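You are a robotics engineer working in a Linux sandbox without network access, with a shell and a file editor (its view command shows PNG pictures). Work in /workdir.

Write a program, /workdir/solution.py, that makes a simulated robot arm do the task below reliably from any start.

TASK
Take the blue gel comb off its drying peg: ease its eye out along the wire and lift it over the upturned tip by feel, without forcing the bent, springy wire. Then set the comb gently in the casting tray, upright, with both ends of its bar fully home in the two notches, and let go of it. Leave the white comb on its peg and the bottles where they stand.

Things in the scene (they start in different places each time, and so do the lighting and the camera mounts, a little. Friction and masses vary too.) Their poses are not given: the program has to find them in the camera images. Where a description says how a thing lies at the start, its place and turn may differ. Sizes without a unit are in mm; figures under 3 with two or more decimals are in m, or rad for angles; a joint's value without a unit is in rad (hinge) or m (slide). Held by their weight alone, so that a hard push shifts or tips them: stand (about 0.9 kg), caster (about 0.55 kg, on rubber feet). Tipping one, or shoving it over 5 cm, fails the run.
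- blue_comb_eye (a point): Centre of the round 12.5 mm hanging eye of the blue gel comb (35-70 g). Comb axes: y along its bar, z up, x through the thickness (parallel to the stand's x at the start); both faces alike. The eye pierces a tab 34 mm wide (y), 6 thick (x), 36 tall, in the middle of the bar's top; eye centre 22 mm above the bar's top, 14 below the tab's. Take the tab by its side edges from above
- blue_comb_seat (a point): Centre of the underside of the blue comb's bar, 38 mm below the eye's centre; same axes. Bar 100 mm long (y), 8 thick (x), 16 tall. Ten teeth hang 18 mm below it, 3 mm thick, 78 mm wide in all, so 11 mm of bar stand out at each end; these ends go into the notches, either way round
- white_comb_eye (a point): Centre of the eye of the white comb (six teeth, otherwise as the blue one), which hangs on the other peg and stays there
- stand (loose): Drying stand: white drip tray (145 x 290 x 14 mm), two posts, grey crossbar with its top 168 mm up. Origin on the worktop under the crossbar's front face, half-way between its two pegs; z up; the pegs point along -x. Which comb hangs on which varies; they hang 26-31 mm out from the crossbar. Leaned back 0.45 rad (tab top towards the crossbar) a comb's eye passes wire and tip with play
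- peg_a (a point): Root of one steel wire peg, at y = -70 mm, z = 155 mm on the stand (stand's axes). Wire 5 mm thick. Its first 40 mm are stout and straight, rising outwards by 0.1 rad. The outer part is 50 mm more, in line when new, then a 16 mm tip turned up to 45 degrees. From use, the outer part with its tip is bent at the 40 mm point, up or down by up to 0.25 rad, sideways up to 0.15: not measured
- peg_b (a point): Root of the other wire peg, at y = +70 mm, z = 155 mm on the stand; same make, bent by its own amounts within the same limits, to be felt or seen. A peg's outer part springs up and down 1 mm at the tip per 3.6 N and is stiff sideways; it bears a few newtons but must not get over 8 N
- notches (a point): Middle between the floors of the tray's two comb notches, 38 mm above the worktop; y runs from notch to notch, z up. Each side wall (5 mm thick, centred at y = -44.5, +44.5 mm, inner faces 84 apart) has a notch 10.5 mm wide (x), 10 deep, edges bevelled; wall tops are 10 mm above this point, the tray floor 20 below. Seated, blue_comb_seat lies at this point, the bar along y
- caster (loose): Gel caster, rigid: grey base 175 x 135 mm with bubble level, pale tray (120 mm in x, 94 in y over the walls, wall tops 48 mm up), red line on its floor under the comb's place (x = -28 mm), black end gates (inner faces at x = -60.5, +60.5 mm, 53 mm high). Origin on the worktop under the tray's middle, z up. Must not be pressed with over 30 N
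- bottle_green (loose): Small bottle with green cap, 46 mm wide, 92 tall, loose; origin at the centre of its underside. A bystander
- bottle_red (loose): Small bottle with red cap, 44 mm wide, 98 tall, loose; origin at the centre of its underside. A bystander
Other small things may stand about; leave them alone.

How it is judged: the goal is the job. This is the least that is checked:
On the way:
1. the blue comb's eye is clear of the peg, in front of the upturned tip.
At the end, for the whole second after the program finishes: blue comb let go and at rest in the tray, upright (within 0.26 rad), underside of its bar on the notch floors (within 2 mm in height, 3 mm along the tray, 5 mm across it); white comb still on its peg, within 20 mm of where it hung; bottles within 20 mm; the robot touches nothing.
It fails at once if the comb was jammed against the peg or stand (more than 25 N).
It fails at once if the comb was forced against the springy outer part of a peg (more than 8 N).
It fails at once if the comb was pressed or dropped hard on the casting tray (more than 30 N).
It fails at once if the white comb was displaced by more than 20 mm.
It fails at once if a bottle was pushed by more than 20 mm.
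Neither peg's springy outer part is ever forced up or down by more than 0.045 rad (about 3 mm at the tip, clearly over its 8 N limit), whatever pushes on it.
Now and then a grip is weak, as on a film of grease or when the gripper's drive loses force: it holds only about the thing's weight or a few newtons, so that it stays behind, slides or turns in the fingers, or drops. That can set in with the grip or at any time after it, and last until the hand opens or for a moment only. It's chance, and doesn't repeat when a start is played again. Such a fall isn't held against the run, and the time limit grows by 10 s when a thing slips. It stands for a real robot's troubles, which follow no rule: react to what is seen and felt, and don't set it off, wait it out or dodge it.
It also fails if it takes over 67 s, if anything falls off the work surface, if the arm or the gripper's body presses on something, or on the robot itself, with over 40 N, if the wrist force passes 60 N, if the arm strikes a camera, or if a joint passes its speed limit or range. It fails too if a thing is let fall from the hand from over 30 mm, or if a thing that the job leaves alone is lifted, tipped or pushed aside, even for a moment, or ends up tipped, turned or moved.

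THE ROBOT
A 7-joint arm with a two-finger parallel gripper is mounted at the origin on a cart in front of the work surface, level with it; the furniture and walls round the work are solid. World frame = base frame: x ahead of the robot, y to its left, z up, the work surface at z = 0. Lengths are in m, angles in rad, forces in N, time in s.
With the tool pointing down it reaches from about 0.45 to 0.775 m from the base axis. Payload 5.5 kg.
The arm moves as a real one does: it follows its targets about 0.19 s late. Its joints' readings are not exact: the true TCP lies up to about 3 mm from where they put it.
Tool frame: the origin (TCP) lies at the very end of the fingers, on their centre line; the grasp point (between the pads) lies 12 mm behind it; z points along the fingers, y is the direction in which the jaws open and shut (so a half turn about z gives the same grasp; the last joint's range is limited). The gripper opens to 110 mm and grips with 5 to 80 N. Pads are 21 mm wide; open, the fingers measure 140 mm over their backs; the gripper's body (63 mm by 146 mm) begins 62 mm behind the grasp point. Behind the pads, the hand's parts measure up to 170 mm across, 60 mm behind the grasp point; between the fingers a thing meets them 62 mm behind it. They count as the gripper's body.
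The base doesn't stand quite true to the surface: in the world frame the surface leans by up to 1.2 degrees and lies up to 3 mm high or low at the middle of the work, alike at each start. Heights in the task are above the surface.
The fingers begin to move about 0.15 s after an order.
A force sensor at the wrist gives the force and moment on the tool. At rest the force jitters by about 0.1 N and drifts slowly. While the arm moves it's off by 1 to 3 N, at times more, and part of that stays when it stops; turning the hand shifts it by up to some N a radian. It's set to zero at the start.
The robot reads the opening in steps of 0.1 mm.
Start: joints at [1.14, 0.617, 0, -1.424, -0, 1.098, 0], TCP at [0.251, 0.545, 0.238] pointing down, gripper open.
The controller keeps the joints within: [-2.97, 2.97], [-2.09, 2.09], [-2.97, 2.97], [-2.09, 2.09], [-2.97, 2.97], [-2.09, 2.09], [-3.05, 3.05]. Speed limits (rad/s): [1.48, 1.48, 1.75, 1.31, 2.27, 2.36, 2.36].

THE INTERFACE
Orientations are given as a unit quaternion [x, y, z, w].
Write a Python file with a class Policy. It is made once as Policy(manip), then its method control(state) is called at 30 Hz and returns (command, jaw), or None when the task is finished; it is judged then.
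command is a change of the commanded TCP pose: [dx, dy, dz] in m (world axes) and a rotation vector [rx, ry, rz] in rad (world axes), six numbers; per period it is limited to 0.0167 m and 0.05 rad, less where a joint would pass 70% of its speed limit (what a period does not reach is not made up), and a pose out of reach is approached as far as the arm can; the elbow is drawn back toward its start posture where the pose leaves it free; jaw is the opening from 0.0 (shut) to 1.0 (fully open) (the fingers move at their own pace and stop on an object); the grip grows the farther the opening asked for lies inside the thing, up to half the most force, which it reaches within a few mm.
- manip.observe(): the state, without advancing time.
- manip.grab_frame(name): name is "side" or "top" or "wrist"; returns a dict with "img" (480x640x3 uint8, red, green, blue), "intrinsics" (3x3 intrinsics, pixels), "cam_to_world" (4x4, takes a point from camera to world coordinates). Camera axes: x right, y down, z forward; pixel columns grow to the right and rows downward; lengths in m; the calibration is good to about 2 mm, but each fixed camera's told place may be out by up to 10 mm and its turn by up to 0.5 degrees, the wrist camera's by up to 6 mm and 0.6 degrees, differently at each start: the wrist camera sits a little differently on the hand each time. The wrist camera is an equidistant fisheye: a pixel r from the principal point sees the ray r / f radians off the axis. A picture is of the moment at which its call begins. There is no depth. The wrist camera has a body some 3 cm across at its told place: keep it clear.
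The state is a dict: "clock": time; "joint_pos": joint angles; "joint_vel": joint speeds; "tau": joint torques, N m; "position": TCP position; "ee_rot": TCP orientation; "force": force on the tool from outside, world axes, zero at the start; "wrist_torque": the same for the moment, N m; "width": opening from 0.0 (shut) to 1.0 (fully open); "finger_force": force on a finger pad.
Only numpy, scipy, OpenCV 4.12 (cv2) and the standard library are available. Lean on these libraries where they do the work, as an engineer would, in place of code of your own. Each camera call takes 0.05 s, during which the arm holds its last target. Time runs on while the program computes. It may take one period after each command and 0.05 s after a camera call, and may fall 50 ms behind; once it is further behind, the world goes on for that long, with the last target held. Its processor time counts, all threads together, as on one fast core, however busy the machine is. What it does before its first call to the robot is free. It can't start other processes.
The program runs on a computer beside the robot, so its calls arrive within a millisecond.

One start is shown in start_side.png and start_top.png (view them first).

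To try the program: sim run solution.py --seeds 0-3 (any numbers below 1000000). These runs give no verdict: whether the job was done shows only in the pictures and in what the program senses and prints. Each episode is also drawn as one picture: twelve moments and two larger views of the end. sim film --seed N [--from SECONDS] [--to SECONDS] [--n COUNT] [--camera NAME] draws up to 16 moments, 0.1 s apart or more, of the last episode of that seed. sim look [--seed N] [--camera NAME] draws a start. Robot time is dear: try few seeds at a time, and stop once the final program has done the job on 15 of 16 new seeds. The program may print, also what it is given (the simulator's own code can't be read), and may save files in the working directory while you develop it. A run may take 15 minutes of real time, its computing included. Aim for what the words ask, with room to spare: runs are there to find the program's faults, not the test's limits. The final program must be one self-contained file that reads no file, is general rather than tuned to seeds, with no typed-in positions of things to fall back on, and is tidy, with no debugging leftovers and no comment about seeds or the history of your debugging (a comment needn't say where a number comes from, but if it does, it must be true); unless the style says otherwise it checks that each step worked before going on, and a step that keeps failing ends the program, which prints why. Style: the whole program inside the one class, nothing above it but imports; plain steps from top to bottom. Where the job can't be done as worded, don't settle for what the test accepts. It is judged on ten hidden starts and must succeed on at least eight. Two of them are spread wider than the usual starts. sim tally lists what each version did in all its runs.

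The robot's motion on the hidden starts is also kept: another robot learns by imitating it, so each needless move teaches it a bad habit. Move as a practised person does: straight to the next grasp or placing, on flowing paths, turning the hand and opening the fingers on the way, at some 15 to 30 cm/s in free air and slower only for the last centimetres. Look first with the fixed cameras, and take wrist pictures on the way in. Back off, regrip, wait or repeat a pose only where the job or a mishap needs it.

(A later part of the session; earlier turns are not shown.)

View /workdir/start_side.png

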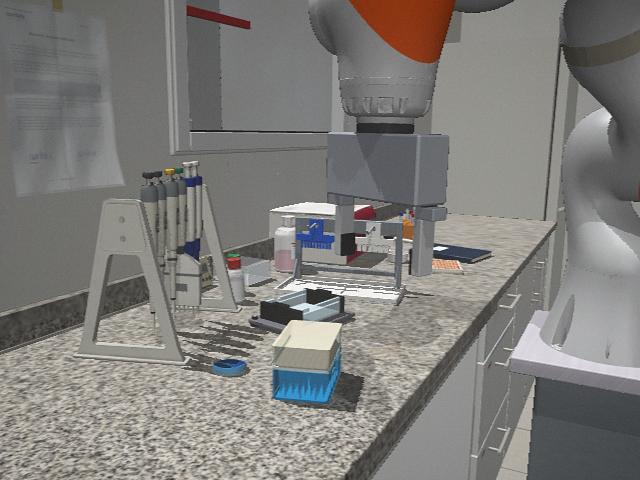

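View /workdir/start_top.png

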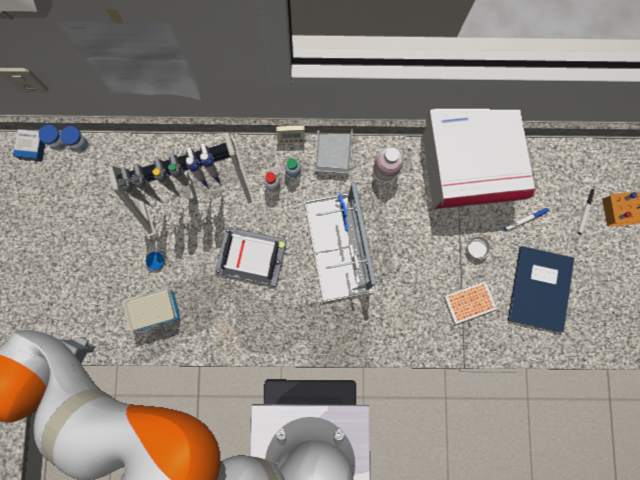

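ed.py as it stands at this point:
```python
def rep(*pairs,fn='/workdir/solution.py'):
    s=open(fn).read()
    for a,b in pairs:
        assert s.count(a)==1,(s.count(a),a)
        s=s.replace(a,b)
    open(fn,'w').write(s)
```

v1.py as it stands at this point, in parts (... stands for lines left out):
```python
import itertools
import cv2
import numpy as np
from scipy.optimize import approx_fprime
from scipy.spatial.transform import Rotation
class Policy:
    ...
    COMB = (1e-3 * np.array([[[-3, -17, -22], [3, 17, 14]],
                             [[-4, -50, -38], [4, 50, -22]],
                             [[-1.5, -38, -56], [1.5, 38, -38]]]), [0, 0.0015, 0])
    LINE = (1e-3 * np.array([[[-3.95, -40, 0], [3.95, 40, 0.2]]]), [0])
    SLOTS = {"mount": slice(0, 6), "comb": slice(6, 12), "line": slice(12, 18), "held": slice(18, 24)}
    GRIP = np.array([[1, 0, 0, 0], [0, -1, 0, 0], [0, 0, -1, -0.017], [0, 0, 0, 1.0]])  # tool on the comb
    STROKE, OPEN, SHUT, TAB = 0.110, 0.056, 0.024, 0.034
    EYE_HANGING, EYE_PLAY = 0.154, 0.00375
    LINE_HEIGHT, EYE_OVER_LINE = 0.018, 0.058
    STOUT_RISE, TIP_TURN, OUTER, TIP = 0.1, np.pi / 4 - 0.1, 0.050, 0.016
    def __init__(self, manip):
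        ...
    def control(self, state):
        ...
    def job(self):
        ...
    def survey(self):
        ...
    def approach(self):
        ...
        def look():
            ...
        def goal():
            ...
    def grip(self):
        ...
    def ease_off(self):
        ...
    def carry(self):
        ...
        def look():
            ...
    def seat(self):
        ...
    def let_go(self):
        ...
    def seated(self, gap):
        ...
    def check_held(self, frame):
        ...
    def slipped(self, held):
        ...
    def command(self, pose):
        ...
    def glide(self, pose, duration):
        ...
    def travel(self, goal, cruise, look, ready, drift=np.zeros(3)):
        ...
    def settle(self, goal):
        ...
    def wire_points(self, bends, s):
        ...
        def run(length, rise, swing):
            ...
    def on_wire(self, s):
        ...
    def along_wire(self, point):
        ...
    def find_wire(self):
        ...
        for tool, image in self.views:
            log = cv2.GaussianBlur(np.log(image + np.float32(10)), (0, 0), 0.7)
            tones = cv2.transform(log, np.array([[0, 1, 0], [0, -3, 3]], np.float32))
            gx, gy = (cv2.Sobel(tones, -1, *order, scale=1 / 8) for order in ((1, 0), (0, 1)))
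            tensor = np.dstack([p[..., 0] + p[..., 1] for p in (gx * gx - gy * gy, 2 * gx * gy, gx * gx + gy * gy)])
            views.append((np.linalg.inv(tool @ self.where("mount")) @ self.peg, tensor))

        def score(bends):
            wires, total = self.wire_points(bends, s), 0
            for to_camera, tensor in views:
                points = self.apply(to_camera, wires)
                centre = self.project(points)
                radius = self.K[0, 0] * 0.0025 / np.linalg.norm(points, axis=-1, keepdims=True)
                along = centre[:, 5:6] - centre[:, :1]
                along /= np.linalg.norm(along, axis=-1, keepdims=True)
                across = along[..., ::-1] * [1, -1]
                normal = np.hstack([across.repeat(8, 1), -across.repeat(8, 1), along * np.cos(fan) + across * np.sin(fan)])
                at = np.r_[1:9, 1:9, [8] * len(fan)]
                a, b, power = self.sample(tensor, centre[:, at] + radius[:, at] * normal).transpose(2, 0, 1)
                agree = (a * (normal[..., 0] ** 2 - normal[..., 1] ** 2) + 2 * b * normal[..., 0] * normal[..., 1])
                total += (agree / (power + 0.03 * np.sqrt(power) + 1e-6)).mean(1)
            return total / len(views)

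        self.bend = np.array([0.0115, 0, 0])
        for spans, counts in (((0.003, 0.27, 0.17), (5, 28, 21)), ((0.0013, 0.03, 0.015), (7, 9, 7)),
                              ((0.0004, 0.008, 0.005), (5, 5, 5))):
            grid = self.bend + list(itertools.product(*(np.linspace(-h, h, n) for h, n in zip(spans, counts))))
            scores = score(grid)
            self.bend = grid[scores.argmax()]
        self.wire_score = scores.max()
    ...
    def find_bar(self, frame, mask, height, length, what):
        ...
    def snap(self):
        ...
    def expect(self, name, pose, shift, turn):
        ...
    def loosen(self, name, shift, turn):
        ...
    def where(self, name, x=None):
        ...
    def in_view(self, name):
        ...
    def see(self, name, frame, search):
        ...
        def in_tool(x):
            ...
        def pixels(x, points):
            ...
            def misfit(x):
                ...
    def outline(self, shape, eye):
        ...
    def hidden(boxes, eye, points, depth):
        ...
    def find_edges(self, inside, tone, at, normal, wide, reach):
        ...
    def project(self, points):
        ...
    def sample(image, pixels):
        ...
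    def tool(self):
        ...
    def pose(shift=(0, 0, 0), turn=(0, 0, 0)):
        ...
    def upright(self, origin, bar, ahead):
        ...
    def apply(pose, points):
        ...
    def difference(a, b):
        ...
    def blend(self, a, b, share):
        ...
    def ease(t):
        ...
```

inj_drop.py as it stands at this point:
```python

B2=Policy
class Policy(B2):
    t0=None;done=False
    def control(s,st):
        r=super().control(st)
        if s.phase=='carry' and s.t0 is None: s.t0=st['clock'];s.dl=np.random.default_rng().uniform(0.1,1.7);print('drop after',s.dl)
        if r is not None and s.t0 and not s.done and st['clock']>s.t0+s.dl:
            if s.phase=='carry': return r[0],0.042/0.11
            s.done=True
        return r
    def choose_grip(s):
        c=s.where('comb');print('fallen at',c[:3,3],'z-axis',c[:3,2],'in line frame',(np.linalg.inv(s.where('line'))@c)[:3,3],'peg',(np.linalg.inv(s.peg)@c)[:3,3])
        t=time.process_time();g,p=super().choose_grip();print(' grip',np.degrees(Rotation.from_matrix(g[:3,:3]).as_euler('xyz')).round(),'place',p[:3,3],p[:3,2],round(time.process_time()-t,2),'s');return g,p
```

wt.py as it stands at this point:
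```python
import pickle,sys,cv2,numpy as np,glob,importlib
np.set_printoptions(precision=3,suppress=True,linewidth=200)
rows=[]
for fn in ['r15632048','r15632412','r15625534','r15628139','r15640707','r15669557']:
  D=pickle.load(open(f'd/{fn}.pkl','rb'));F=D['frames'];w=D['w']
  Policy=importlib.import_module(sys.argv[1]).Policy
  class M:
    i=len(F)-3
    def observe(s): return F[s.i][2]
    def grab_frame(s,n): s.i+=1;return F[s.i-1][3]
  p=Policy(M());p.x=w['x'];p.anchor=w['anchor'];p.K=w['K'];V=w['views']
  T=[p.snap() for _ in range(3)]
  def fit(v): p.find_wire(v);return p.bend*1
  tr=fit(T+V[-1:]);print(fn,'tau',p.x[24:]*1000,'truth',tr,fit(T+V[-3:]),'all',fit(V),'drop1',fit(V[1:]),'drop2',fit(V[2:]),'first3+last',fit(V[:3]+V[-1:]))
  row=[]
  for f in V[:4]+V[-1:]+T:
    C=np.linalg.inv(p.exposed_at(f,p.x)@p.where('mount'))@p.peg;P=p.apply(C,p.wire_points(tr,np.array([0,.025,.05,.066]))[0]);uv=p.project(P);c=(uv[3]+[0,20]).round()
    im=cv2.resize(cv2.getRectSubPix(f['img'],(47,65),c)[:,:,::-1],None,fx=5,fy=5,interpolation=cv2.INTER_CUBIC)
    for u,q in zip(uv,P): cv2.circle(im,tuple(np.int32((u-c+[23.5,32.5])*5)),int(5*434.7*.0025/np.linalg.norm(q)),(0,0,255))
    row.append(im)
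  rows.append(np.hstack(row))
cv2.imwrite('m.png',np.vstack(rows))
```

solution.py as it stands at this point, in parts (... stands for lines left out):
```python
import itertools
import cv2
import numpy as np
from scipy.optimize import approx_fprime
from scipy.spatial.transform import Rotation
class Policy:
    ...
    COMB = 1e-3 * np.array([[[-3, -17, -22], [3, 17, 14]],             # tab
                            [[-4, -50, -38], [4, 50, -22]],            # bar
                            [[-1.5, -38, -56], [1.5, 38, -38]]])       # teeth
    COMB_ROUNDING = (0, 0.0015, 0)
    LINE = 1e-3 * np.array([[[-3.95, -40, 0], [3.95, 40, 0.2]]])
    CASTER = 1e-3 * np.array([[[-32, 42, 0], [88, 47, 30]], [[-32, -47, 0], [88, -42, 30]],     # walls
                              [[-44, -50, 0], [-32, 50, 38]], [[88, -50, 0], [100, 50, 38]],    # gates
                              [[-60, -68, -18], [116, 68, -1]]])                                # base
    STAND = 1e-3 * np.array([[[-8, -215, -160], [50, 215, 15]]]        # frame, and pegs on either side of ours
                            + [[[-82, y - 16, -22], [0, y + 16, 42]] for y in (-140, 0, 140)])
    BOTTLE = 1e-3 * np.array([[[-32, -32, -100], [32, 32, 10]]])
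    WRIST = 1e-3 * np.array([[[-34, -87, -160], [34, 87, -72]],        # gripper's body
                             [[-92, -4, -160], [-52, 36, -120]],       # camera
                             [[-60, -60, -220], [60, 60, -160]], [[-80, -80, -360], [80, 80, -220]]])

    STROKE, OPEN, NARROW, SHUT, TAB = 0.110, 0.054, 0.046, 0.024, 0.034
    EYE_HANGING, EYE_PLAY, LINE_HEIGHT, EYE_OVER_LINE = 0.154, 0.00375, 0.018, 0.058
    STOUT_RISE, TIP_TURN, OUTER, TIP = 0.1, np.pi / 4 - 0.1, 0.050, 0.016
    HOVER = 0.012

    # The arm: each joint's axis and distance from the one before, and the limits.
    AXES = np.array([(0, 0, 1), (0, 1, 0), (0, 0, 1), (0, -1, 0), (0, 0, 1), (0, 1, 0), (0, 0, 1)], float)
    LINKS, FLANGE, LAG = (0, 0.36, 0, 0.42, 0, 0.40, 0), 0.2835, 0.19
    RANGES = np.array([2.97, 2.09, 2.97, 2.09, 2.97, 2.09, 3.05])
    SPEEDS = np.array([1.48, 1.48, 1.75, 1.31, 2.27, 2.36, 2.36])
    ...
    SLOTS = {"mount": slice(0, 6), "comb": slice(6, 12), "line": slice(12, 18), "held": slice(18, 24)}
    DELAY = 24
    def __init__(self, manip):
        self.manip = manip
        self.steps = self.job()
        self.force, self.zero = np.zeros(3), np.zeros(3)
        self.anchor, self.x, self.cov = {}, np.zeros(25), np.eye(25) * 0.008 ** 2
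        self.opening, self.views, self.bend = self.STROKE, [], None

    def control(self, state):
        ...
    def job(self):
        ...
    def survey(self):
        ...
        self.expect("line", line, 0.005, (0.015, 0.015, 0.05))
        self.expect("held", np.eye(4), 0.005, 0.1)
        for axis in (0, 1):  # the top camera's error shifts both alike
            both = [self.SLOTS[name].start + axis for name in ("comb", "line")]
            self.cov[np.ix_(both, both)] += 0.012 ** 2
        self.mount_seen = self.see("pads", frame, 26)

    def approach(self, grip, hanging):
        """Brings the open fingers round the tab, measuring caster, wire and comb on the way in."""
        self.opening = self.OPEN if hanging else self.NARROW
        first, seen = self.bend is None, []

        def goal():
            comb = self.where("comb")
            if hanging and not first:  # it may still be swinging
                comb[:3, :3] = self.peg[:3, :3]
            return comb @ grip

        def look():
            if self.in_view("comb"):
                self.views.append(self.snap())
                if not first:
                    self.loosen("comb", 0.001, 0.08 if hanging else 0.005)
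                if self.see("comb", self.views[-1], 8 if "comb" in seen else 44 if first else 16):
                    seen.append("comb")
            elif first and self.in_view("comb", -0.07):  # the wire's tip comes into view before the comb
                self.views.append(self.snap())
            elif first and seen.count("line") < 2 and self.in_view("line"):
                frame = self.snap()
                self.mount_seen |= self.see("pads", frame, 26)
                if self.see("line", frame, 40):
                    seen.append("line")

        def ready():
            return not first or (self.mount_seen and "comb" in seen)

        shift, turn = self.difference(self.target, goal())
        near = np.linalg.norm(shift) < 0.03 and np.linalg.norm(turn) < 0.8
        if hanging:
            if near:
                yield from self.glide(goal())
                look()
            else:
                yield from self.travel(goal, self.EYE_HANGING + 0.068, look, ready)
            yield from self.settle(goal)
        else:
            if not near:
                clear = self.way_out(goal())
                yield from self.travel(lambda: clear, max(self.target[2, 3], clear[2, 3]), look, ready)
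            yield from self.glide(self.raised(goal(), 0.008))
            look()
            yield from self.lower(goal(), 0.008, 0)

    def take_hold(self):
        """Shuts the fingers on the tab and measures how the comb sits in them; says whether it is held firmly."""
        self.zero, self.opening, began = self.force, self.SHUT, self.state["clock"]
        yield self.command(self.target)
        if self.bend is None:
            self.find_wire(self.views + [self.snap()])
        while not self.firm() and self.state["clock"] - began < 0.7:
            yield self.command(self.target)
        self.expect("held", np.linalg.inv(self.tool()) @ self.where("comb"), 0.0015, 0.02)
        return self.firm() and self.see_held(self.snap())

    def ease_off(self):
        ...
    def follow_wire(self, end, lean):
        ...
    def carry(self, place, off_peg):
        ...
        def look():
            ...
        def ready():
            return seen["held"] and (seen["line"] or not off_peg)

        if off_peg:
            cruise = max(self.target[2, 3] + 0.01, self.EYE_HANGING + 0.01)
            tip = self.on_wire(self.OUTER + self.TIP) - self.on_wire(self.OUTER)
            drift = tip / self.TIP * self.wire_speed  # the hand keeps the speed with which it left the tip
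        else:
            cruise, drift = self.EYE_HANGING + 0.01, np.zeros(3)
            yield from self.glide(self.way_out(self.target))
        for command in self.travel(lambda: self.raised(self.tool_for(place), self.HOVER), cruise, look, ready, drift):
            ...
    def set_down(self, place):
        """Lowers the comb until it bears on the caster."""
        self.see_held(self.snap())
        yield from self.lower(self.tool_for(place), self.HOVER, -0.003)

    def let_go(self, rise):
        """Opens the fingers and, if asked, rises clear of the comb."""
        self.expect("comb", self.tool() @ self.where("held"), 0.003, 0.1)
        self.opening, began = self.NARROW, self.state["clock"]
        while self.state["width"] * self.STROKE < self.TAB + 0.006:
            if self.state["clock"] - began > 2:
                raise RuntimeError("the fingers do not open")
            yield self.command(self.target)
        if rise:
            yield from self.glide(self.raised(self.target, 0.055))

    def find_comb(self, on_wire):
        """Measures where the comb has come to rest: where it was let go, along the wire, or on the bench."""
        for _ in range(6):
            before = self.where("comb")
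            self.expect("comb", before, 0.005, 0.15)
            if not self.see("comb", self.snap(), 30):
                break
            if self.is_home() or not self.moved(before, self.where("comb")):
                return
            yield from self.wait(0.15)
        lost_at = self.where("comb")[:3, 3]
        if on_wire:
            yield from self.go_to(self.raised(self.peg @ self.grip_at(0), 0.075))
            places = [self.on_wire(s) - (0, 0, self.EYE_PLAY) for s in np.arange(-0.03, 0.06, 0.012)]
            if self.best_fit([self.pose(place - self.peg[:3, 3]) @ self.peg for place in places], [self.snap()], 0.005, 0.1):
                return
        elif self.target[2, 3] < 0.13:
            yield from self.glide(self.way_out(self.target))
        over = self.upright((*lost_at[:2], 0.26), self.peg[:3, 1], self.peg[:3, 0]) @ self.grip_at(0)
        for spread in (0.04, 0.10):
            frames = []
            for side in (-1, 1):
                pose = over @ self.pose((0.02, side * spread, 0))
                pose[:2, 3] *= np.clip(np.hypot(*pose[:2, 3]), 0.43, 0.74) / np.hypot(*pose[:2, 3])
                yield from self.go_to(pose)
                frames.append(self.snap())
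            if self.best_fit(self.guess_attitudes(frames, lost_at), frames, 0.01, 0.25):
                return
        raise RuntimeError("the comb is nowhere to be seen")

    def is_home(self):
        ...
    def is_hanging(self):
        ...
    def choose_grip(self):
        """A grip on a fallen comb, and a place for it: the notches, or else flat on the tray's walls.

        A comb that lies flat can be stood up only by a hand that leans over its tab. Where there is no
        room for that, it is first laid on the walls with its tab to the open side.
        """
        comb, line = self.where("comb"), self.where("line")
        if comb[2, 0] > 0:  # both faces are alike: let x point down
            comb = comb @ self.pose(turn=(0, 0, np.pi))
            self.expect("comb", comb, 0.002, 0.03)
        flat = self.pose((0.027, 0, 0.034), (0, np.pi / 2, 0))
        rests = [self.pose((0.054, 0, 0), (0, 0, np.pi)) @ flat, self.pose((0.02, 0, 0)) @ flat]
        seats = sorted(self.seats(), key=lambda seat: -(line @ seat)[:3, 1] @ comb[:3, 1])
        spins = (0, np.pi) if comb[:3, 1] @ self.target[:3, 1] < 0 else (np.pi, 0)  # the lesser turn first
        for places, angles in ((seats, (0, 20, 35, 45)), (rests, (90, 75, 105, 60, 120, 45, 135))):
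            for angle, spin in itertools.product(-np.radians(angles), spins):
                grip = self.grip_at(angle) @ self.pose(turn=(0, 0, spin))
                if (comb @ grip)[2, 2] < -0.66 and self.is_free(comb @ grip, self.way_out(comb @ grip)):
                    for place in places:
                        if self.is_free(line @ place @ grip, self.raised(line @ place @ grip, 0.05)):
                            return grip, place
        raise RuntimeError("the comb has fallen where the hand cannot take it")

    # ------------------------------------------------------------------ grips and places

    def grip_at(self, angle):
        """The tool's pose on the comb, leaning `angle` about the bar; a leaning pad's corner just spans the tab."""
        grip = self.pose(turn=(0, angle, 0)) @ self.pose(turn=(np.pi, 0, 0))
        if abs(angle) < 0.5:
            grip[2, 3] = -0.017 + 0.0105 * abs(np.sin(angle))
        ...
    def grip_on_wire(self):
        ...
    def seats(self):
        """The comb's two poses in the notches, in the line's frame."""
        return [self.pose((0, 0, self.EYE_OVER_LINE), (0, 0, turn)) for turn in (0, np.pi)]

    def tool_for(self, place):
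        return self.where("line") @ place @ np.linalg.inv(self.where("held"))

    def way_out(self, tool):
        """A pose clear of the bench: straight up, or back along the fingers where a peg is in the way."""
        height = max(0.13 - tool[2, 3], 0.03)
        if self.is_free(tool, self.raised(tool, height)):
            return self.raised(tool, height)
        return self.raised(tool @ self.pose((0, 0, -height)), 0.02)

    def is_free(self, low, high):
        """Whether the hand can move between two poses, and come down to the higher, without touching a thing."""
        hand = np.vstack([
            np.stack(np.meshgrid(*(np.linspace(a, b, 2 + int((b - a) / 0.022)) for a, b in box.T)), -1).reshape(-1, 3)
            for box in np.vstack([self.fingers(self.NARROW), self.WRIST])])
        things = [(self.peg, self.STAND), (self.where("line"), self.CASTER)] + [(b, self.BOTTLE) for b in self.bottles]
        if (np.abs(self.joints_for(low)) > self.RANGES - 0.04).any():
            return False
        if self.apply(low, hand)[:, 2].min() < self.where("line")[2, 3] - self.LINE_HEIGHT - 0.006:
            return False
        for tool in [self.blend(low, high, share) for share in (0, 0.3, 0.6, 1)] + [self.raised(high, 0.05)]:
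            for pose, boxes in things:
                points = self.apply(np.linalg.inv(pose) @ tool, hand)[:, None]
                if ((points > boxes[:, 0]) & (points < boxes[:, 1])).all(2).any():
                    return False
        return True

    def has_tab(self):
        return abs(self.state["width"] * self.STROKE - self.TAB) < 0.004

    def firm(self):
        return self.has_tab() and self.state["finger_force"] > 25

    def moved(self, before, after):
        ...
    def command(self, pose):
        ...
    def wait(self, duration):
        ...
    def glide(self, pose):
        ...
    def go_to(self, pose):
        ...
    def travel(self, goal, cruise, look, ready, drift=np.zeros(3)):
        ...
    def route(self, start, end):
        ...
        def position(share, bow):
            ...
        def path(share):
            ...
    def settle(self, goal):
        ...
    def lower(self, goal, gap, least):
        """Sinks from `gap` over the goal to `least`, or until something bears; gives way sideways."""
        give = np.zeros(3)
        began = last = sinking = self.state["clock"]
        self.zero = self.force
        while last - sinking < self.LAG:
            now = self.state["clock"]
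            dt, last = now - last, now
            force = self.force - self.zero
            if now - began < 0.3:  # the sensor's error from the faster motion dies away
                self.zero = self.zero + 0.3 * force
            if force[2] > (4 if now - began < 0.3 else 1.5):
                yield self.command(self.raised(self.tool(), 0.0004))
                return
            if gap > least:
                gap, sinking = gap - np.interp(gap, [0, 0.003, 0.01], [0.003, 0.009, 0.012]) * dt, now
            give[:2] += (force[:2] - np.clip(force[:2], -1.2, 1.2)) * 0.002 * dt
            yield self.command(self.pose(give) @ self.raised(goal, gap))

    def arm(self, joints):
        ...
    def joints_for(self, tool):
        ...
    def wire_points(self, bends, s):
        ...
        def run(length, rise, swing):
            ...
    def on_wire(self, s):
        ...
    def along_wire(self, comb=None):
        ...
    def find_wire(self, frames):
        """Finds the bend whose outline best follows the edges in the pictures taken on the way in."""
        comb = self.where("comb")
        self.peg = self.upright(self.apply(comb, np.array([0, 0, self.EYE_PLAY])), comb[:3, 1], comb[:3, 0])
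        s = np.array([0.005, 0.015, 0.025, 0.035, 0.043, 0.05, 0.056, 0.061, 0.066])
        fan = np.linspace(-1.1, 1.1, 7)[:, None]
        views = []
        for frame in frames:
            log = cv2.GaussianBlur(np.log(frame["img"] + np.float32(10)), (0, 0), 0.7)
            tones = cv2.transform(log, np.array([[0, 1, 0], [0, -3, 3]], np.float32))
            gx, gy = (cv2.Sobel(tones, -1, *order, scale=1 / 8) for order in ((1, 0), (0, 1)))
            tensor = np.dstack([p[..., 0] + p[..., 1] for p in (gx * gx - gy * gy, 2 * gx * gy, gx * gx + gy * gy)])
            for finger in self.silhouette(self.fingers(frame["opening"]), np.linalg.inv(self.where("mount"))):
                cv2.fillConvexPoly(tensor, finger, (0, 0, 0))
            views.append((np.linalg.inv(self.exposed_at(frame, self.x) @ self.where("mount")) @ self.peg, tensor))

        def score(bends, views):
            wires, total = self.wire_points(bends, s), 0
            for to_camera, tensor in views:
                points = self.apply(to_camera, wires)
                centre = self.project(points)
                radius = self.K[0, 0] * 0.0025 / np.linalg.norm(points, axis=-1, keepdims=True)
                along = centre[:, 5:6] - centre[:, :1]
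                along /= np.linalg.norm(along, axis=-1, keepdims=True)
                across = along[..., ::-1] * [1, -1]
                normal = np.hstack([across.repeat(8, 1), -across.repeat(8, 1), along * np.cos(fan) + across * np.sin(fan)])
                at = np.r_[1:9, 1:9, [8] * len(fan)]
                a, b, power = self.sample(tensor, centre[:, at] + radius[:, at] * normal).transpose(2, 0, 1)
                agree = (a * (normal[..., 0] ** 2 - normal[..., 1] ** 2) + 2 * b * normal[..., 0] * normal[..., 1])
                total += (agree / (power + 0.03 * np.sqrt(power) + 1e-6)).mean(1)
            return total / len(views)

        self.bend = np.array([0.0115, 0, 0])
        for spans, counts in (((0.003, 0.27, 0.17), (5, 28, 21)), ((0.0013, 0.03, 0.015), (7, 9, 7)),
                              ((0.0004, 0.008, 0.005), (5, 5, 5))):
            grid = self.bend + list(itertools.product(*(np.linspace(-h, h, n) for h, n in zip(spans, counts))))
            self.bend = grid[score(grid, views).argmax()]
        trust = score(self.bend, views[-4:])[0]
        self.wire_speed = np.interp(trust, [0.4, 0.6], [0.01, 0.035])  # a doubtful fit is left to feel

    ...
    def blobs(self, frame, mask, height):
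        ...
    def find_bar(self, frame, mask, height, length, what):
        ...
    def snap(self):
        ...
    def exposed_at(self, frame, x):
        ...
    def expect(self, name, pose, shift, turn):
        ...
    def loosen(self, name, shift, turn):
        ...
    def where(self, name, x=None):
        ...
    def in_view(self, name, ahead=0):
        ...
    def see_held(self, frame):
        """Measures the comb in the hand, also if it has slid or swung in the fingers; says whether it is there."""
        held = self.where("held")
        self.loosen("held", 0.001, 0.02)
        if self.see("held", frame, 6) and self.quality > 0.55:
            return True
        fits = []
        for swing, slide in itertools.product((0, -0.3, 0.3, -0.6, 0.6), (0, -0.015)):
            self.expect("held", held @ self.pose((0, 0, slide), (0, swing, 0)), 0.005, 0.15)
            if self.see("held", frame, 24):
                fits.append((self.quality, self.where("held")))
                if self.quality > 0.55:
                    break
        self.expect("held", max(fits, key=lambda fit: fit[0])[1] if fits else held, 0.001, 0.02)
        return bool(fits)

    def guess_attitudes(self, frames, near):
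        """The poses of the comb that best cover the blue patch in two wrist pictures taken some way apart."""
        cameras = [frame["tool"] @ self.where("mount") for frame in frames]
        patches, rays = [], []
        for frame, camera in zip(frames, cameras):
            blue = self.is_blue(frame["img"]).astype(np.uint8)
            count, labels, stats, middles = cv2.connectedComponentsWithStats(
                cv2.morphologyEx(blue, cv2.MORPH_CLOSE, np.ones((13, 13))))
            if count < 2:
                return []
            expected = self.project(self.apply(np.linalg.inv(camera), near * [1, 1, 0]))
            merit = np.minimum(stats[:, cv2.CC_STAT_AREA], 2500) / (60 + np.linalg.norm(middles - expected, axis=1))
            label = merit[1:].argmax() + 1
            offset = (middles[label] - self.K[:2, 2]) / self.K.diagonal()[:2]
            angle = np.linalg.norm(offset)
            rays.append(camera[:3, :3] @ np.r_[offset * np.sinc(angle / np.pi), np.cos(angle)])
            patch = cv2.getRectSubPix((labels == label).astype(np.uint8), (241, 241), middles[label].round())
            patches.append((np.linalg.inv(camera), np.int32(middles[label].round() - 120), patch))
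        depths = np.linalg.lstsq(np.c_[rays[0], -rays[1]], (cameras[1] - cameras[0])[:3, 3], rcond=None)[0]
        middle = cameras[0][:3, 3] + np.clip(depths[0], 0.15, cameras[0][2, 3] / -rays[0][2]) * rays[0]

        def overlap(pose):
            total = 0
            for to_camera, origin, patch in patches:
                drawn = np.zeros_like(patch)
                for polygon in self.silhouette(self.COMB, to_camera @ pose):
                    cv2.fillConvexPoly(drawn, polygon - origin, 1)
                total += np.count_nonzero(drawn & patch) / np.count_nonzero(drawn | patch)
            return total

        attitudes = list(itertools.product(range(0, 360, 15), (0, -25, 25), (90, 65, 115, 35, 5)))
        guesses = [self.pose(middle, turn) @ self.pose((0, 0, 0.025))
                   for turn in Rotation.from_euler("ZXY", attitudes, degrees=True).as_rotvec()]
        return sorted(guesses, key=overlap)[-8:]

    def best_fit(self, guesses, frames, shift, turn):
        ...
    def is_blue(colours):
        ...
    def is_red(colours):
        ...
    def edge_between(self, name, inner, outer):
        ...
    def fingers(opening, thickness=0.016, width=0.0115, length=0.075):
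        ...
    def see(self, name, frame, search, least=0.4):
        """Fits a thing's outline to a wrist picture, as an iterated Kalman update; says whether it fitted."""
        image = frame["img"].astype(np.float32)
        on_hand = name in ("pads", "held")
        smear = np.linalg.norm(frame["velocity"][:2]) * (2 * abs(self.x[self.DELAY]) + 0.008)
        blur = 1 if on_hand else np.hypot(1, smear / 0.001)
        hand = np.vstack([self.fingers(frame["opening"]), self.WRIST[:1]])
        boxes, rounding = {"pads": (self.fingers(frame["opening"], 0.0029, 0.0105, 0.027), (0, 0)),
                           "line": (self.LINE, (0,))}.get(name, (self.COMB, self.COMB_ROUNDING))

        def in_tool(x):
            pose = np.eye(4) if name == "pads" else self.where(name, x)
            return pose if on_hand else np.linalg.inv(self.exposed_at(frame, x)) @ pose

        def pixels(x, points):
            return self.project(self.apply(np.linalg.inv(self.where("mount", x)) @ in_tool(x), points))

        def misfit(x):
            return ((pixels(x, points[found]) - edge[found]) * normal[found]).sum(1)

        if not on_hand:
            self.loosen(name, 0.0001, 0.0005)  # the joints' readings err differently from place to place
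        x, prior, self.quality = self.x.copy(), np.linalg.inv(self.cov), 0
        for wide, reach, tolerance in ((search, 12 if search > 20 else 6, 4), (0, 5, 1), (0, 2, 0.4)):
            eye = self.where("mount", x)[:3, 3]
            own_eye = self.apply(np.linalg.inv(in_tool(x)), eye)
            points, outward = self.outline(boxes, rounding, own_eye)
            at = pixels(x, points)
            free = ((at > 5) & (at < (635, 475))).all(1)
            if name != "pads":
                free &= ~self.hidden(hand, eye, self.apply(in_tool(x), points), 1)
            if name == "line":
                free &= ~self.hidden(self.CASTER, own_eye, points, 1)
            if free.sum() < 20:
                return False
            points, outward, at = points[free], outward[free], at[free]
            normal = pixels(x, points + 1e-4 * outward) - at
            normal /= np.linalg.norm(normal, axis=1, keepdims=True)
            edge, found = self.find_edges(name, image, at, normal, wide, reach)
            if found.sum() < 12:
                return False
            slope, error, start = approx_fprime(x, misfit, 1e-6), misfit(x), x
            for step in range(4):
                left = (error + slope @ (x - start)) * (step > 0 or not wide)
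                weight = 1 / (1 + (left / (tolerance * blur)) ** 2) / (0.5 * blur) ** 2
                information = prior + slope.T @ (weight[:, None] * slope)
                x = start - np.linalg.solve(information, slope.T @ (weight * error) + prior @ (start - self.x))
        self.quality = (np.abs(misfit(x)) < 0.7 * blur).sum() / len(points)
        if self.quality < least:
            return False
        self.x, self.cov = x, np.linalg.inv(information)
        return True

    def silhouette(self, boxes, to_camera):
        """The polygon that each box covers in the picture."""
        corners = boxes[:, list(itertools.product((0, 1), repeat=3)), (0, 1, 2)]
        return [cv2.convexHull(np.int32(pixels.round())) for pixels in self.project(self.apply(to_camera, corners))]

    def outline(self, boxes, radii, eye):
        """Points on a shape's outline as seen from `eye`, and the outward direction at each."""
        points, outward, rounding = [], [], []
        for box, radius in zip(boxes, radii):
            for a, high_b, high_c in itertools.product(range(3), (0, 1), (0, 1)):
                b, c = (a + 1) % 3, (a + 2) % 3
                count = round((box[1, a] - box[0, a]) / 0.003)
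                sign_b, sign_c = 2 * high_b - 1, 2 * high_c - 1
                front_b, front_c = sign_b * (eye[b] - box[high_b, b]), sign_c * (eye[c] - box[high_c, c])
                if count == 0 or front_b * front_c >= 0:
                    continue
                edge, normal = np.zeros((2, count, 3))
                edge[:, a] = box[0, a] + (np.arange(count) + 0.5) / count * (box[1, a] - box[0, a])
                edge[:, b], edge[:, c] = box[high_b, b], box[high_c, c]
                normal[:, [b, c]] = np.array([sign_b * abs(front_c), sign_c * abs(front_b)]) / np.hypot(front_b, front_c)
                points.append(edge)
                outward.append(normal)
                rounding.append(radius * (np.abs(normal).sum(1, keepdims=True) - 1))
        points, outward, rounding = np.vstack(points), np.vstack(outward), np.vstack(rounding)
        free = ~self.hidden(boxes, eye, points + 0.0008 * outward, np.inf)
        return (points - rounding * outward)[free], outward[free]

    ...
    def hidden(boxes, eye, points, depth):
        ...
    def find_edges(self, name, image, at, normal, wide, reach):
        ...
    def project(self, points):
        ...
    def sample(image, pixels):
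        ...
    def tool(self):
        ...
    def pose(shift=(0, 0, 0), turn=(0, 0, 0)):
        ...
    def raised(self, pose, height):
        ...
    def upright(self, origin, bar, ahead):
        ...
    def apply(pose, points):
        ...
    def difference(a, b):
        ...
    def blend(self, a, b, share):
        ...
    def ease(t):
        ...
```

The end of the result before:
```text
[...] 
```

```bash
cd /workdir; python3 - <<'E' && python3 wt.py solution
from ed import rep
s=open('solution.py').read()
def part(a,b): return s[s.index(a):s.index(b)]
rep((part("    def approach(","    def take_hold("),'''    def approach(self, grip, hanging):
        """Brings the open fingers round the tab, measuring caster, wire and comb on the way in."""
        self.opening = self.OPEN if hanging else self.NARROW
        first, seen = self.bend is None, []

        def goal():
            comb = self.where("comb")
            if hanging and not first:  # it may still be swinging
                comb[:3, :3] = self.peg[:3, :3]
            return comb @ grip

        def look():
            if self.in_view("comb"):
                self.views.append(self.snap())
                if not first:
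                    self.loosen("comb", 0.001, 0.08 if hanging else 0.005)
                if self.see("comb", self.views[-1], 8 if "comb" in seen else 44 if first else 16):
                    seen.append("comb")
            elif first and self.in_view("comb", -0.07):  # the wire's tip comes into view before the comb
                self.views.append(self.snap())
            elif first and seen.count("line") < 2 and self.in_view("line"):
                frame = self.snap()
                self.mount_seen |= self.see("pads", frame, 26)
                if self.see("line", frame, 40):
                    seen.append("line")

        def ready():
            return not first or (self.mount_seen and "comb" in seen)

        shift, turn = self.difference(self.target, goal())
        near = np.linalg.norm(shift) < 0.03 and np.linalg.norm(turn) < 0.8
        if hanging:
            if near:
                yield from self.glide(goal())
                look()
            else:
                yield from self.travel(goal, self.EYE_HANGING + 0.068, look, ready)
            yield from self.settle(goal)
        else:
            if not near:
                clear = self.way_out(goal())
                yield from self.travel(lambda: clear, max(self.target[2, 3], clear[2, 3]), look, ready)
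            yield from self.glide(self.raised(goal(), 0.008))
            look()
            yield from self.lower(goal(), 0.008, 0)

'''),
("yield from self.lower(lambda: self.tool_for(place), self.HOVER, -0.003)","yield from self.lower(self.tool_for(place), self.HOVER, -0.003)"),
("give, aim = np.zeros(3), goal()","give = np.zeros(3)"),("self.raised(aim, gap)","self.raised(goal, gap)"),
("STROKE, OPEN, SHUT, TAB = 0.110, 0.054, 0.024, 0.034","STROKE, OPEN, NARROW, SHUT, TAB = 0.110, 0.054, 0.046, 0.024, 0.034"),
("self.opening, began = self.TAB + 0.014,","self.opening, began = self.NARROW,"),
('''            drift = self.on_wire(1) - self.on_wire(1 - self.wire_speed)  # the hand leaves the tip at speed
''','''            tip = self.on_wire(self.OUTER + self.TIP) - self.on_wire(self.OUTER)
            drift = tip / self.TIP * self.wire_speed  # the hand keeps the speed with which it left the tip
'''),
('''            yield from self.glide(self.lifted(self.target))
        for command''','''            yield from self.glide(self.way_out(self.target))
        for command'''),
("            yield from self.glide(self.lifted(self.target))\n        over","            yield from self.glide(self.way_out(self.target))\n        over"),
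(part("        flat = self.pose((0.027","    # ------------------------------------------------------------------ grips"),'''        flat = self.pose((0.027, 0, 0.034), (0, np.pi / 2, 0))
        rests = [self.pose((0.054, 0, 0), (0, 0, np.pi)) @ flat, self.pose((0.02, 0, 0)) @ flat]
        seats = sorted(self.seats(), key=lambda seat: -(line @ seat)[:3, 1] @ comb[:3, 1])
        spins = (0, np.pi) if comb[:3, 1] @ self.target[:3, 1] < 0 else (np.pi, 0)  # the lesser turn first
        for places, angles in ((seats, (0, 20, 35, 45)), (rests, (90, 75, 105, 60, 120, 45, 135))):
            for angle, spin in itertools.product(-np.radians(angles), spins):
                grip = self.grip_at(angle) @ self.pose(turn=(0, 0, spin))
                if (comb @ grip)[2, 2] < -0.66 and self.is_free(comb @ grip, self.way_out(comb @ grip)):
                    for place in places:
                        if self.is_free(line @ place @ grip, self.raised(line @ place @ grip, 0.05)):
                            return grip, place
        raise RuntimeError("the comb has fallen where the hand cannot take it")

'''),
(part("    def lifted(","    def has_tab("),'''    def way_out(self, tool):
        """A pose clear of the bench: straight up, or back along the fingers where a peg is in the way."""
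        height = max(0.13 - tool[2, 3], 0.03)
        if self.is_free(tool, self.raised(tool, height)):
            return self.raised(tool, height)
        return self.raised(tool @ self.pose((0, 0, -height)), 0.02)

    def is_free(self, low, high):
        """Whether the hand can move between two poses, and come down to the higher, without touching a thing."""
        hand = np.vstack([
            np.stack(np.meshgrid(*(np.linspace(a, b, 2 + int((b - a) / 0.022)) for a, b in box.T)), -1).reshape(-1, 3)
            for box in np.vstack([self.fingers(self.NARROW), self.WRIST])])
        things = [(self.peg, self.STAND), (self.where("line"), self.CASTER)] + [(b, self.BOTTLE) for b in self.bottles]
        if (np.abs(self.joints_for(low)) > self.RANGES - 0.04).any():
            return False
        if self.apply(low, hand)[:, 2].min() < self.where("line")[2, 3] - self.LINE_HEIGHT - 0.006:
            return False
        for tool in [self.blend(low, high, share) for share in (0, 0.3, 0.6, 1)] + [self.raised(high, 0.05)]:
            for pose, boxes in things:
                points = self.apply(np.linalg.inv(pose) @ tool, hand)[:, None]
                if ((points > boxes[:, 0]) & (points < boxes[:, 1])).all(2).any():
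                    return False
        return True

'''),
(part("    STAND = ","    BOTTLE ="),'''    STAND = 1e-3 * np.array([[[-8, -215, -160], [50, 215, 15]]]        # frame, and pegs on either side of ours
                            + [[[-82, y - 16, -22], [0, y + 16, 42]] for y in (-140, 0, 140)])
'''),
('''        for swing in (0, -0.3, 0.3, -0.6, 0.6):
            self.expect("held", held @ self.pose(turn=(0, swing, 0)), 0.005, 0.15)
''','''        for swing, slide in itertools.product((0, -0.3, 0.3, -0.6, 0.6), (0, -0.015)):
            self.expect("held", held @ self.pose((0, 0, slide), (0, swing, 0)), 0.005, 0.15)
'''),
('''        blur = 1 if on_hand else np.hypot(1, np.linalg.norm(frame["velocity"][:2]) / 0.1)
''','''        smear = np.linalg.norm(frame["velocity"][:2]) * (2 * abs(self.x[self.DELAY]) + 0.008)
        blur = 1 if on_hand else np.hypot(1, smear / 0.001)
'''),
("np.eye(25) * 0.004 ** 2","np.eye(25) * 0.008 ** 2"),
('''            views.append((np.linalg.inv(self.exposed_at''','''            for finger in self.silhouette(self.fingers(frame["opening"]), np.linalg.inv(self.where("mount"))):
                cv2.fillConvexPoly(tensor, finger, (0, 0, 0))
            views.append((np.linalg.inv(self.exposed_at'''),
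("def score(bends):","def score(bends, views):"),
('''            scores = score(grid)
            self.bend = grid[scores.argmax()]
''','''            self.bend = grid[score(grid, views).argmax()]
'''),
("        self.wire_speed = np.interp(scores.max(), [0.4, 0.6], [0.01, 0.035])  # a doubtful fit is left to feel\n","        trust = score(self.bend, views[-4:])[0]\n        self.wire_speed = np.interp(trust, [0.4, 0.6], [0.01, 0.035])  # a doubtful fit is left to feel\n"),
('''        corners = np.array([list(itertools.product(*box.T)) for box in self.COMB])
''',''),
('''                for box in self.project(self.apply(to_camera @ pose, corners)) - origin:
                    cv2.fillConvexPoly(drawn, cv2.convexHull(box.round().astype(np.int32)), 1)
''','''                for polygon in self.silhouette(self.COMB, to_camera @ pose):
                    cv2.fillConvexPoly(drawn, polygon - origin, 1)
'''),
("middles[label].round() - 120, patch","np.int32(middles[label].round() - 120), patch"),
('''    def outline(self''','''    def silhouette(self, boxes, to_camera):
        """The polygon that each box covers in the picture."""
        corners = boxes[:, list(itertools.product((0, 1), repeat=3)), (0, 1, 2)]
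        return [cv2.convexHull(np.int32(pixels.round())) for pixels in self.project(self.apply(to_camera, corners))]

    def outline(self'''),
)
rep(("np.degrees(Rotation.from_matrix(g[:3,:3]).as_euler('xyz')).round()","g[:3,2],g[1,1].round()"),fn='inj_drop.py')
rep(("s.dl=np.random.default_rng().uniform(0.1,1.7)","s.dl=np.random.default_rng().uniform(0.1,2.3)"),fn='inj_drop.py')
E
cat > cg.py <<'E'
import pickle,sys,cv2,numpy as np,time
from solution import Policy
np.set_printoptions(precision=3,suppress=True,linewidth=200)
out=[]
for fn in sys.argv[1:]:
  D=pickle.load(open(f'd/{fn}.pkl','rb'));F=D['frames'];w=D['w']
  class M:
    i=0
    def observe(s): return F[s.i][2]
    def grab_frame(s,n): s.i+=1;return F[s.i-1][3]
  p=Policy(M());p.state=F[0][2];p.survey()
  if len(w['x'])==25: p.x=w['x'].copy()
  else: p.x[:24]=w['x']
  p.anchor=dict(w['anchor']);p.cov*=.01
  c=p.where('comb');p.peg=p.upright(p.apply(c,np.array([0,0,.00375])),c[:3,1],c[:3,0])
  p.manip.i=len(F)-2;fr=[p.snap(),p.snap()];p.target=p.tool()
  near=[a for a in D['sees'] if a[2]=='comb' and not a[3]][0][6][:3,3]
  t=time.time();ok=p.best_fit(p.guess_attitudes(fr,near),fr,.01,.25);c=p.where('comb');print(fn,ok,c[:3,3],c[:3,2],c[:3,1],round(time.time()-t,2),len(p.bottles));t=time.time()
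  try: g,pl=p.choose_grip();print('  grip',g[:3,2],g[1,1],pl[:3,3],round(time.time()-t,2))
  except RuntimeError as e: print('  ',e,round(time.time()-t,2))
  im=fr[1]['img'][:,:,::-1].copy();cv2.polylines(im,p.silhouette(p.COMB,np.linalg.inv(fr[1]['tool']@p.where('mount'))@c),True,(0,255,0));out.append(im)
cv2.imwrite('m.png',np.vstack([np.hstack(out[:2]),np.hstack(out[2:4])]))
E
python3 cg.py r15825706 r15828788 r15856693 r15075614
```

View /workdir/m.png

```text
r15632048 tau [4.752] truth [ 0.01  -0.038  0.039] [ 0.01  -0.034  0.039] all [ 0.01  -0.041  0.039] drop1 [ 0.01  -0.034  0.037] drop2 [ 0.01  -0.034  0.037] first3+last [ 0.01  -0.045  0.039]
r15632412 tau [3.519] truth [ 0.01  -0.203 -0.139] [ 0.01  -0.203 -0.139] all [ 0.01  -0.203 -0.139] drop1 [ 0.01  -0.204 -0.139] drop2 [ 0.01  -0.208 -0.139] first3+last [ 0.01  -0.203 -0.139]
r15625534 tau [0.997] truth [ 0.012 -0.023  0.049] [ 0.012 -0.023  0.049] all [ 0.012 -0.02   0.049] drop1 [ 0.012 -0.035  0.049] drop2 [ 0.012 -0.035  0.049] first3+last [ 0.012 -0.     0.046]
r15628139 tau [15.574] truth [ 0.013 -0.167  0.131] [ 0.013 -0.167  0.131] all [ 0.013 -0.164  0.131] drop1 [ 0.013 -0.182  0.134] drop2 [ 0.013 -0.182  0.134] first3+last [ 0.013 -0.172  0.131]
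r15640707 tau [1.435] truth [ 0.012  0.15  -0.136] [ 0.012  0.148 -0.136] all [ 0.012  0.145 -0.136] drop1 [ 0.012  0.145 -0.136] drop2 [ 0.012  0.145 -0.136] first3+last [ 0.012  0.145 -0.136]
r15669557 tau [5.464] truth [0.011 0.13  0.134] [0.011 0.13  0.134] all [0.011 0.131 0.134] drop1 [0.011 0.131 0.134] drop2 [0.011 0.131 0.134] first3+last [0.011 0.13  0.134]
r15825706 True [0.43  0.175 0.028] [-0.05   0.717 -0.696] [-0.996  0.02   0.092] 0.54 2
   the comb has fallen where the hand cannot take it 0.03
r15828788 True [ 0.487 -0.019  0.013] [-0.024 -0.998 -0.054] [ 1.    -0.024  0.   ] 0.56 2
  grip [ 0.707 -0.     0.707] -1.0 [0.047 0.    0.034] 0.06
r15856693 True [ 0.57  -0.025  0.014] [0.399 0.905 0.148] [-0.915  0.383  0.125] 0.54 3
  grip [ 0.574 -0.    -0.819] 1.0 [0.    0.    0.058] 0.01
r15075614 True [0.693 0.045 0.   ] [-0.886  0.464  0.005] [-0.464 -0.886 -0.01 ] 0.54 2
  grip [ 0.707 -0.    -0.707] 1.0 [0.    0.    0.058] 0.02
```

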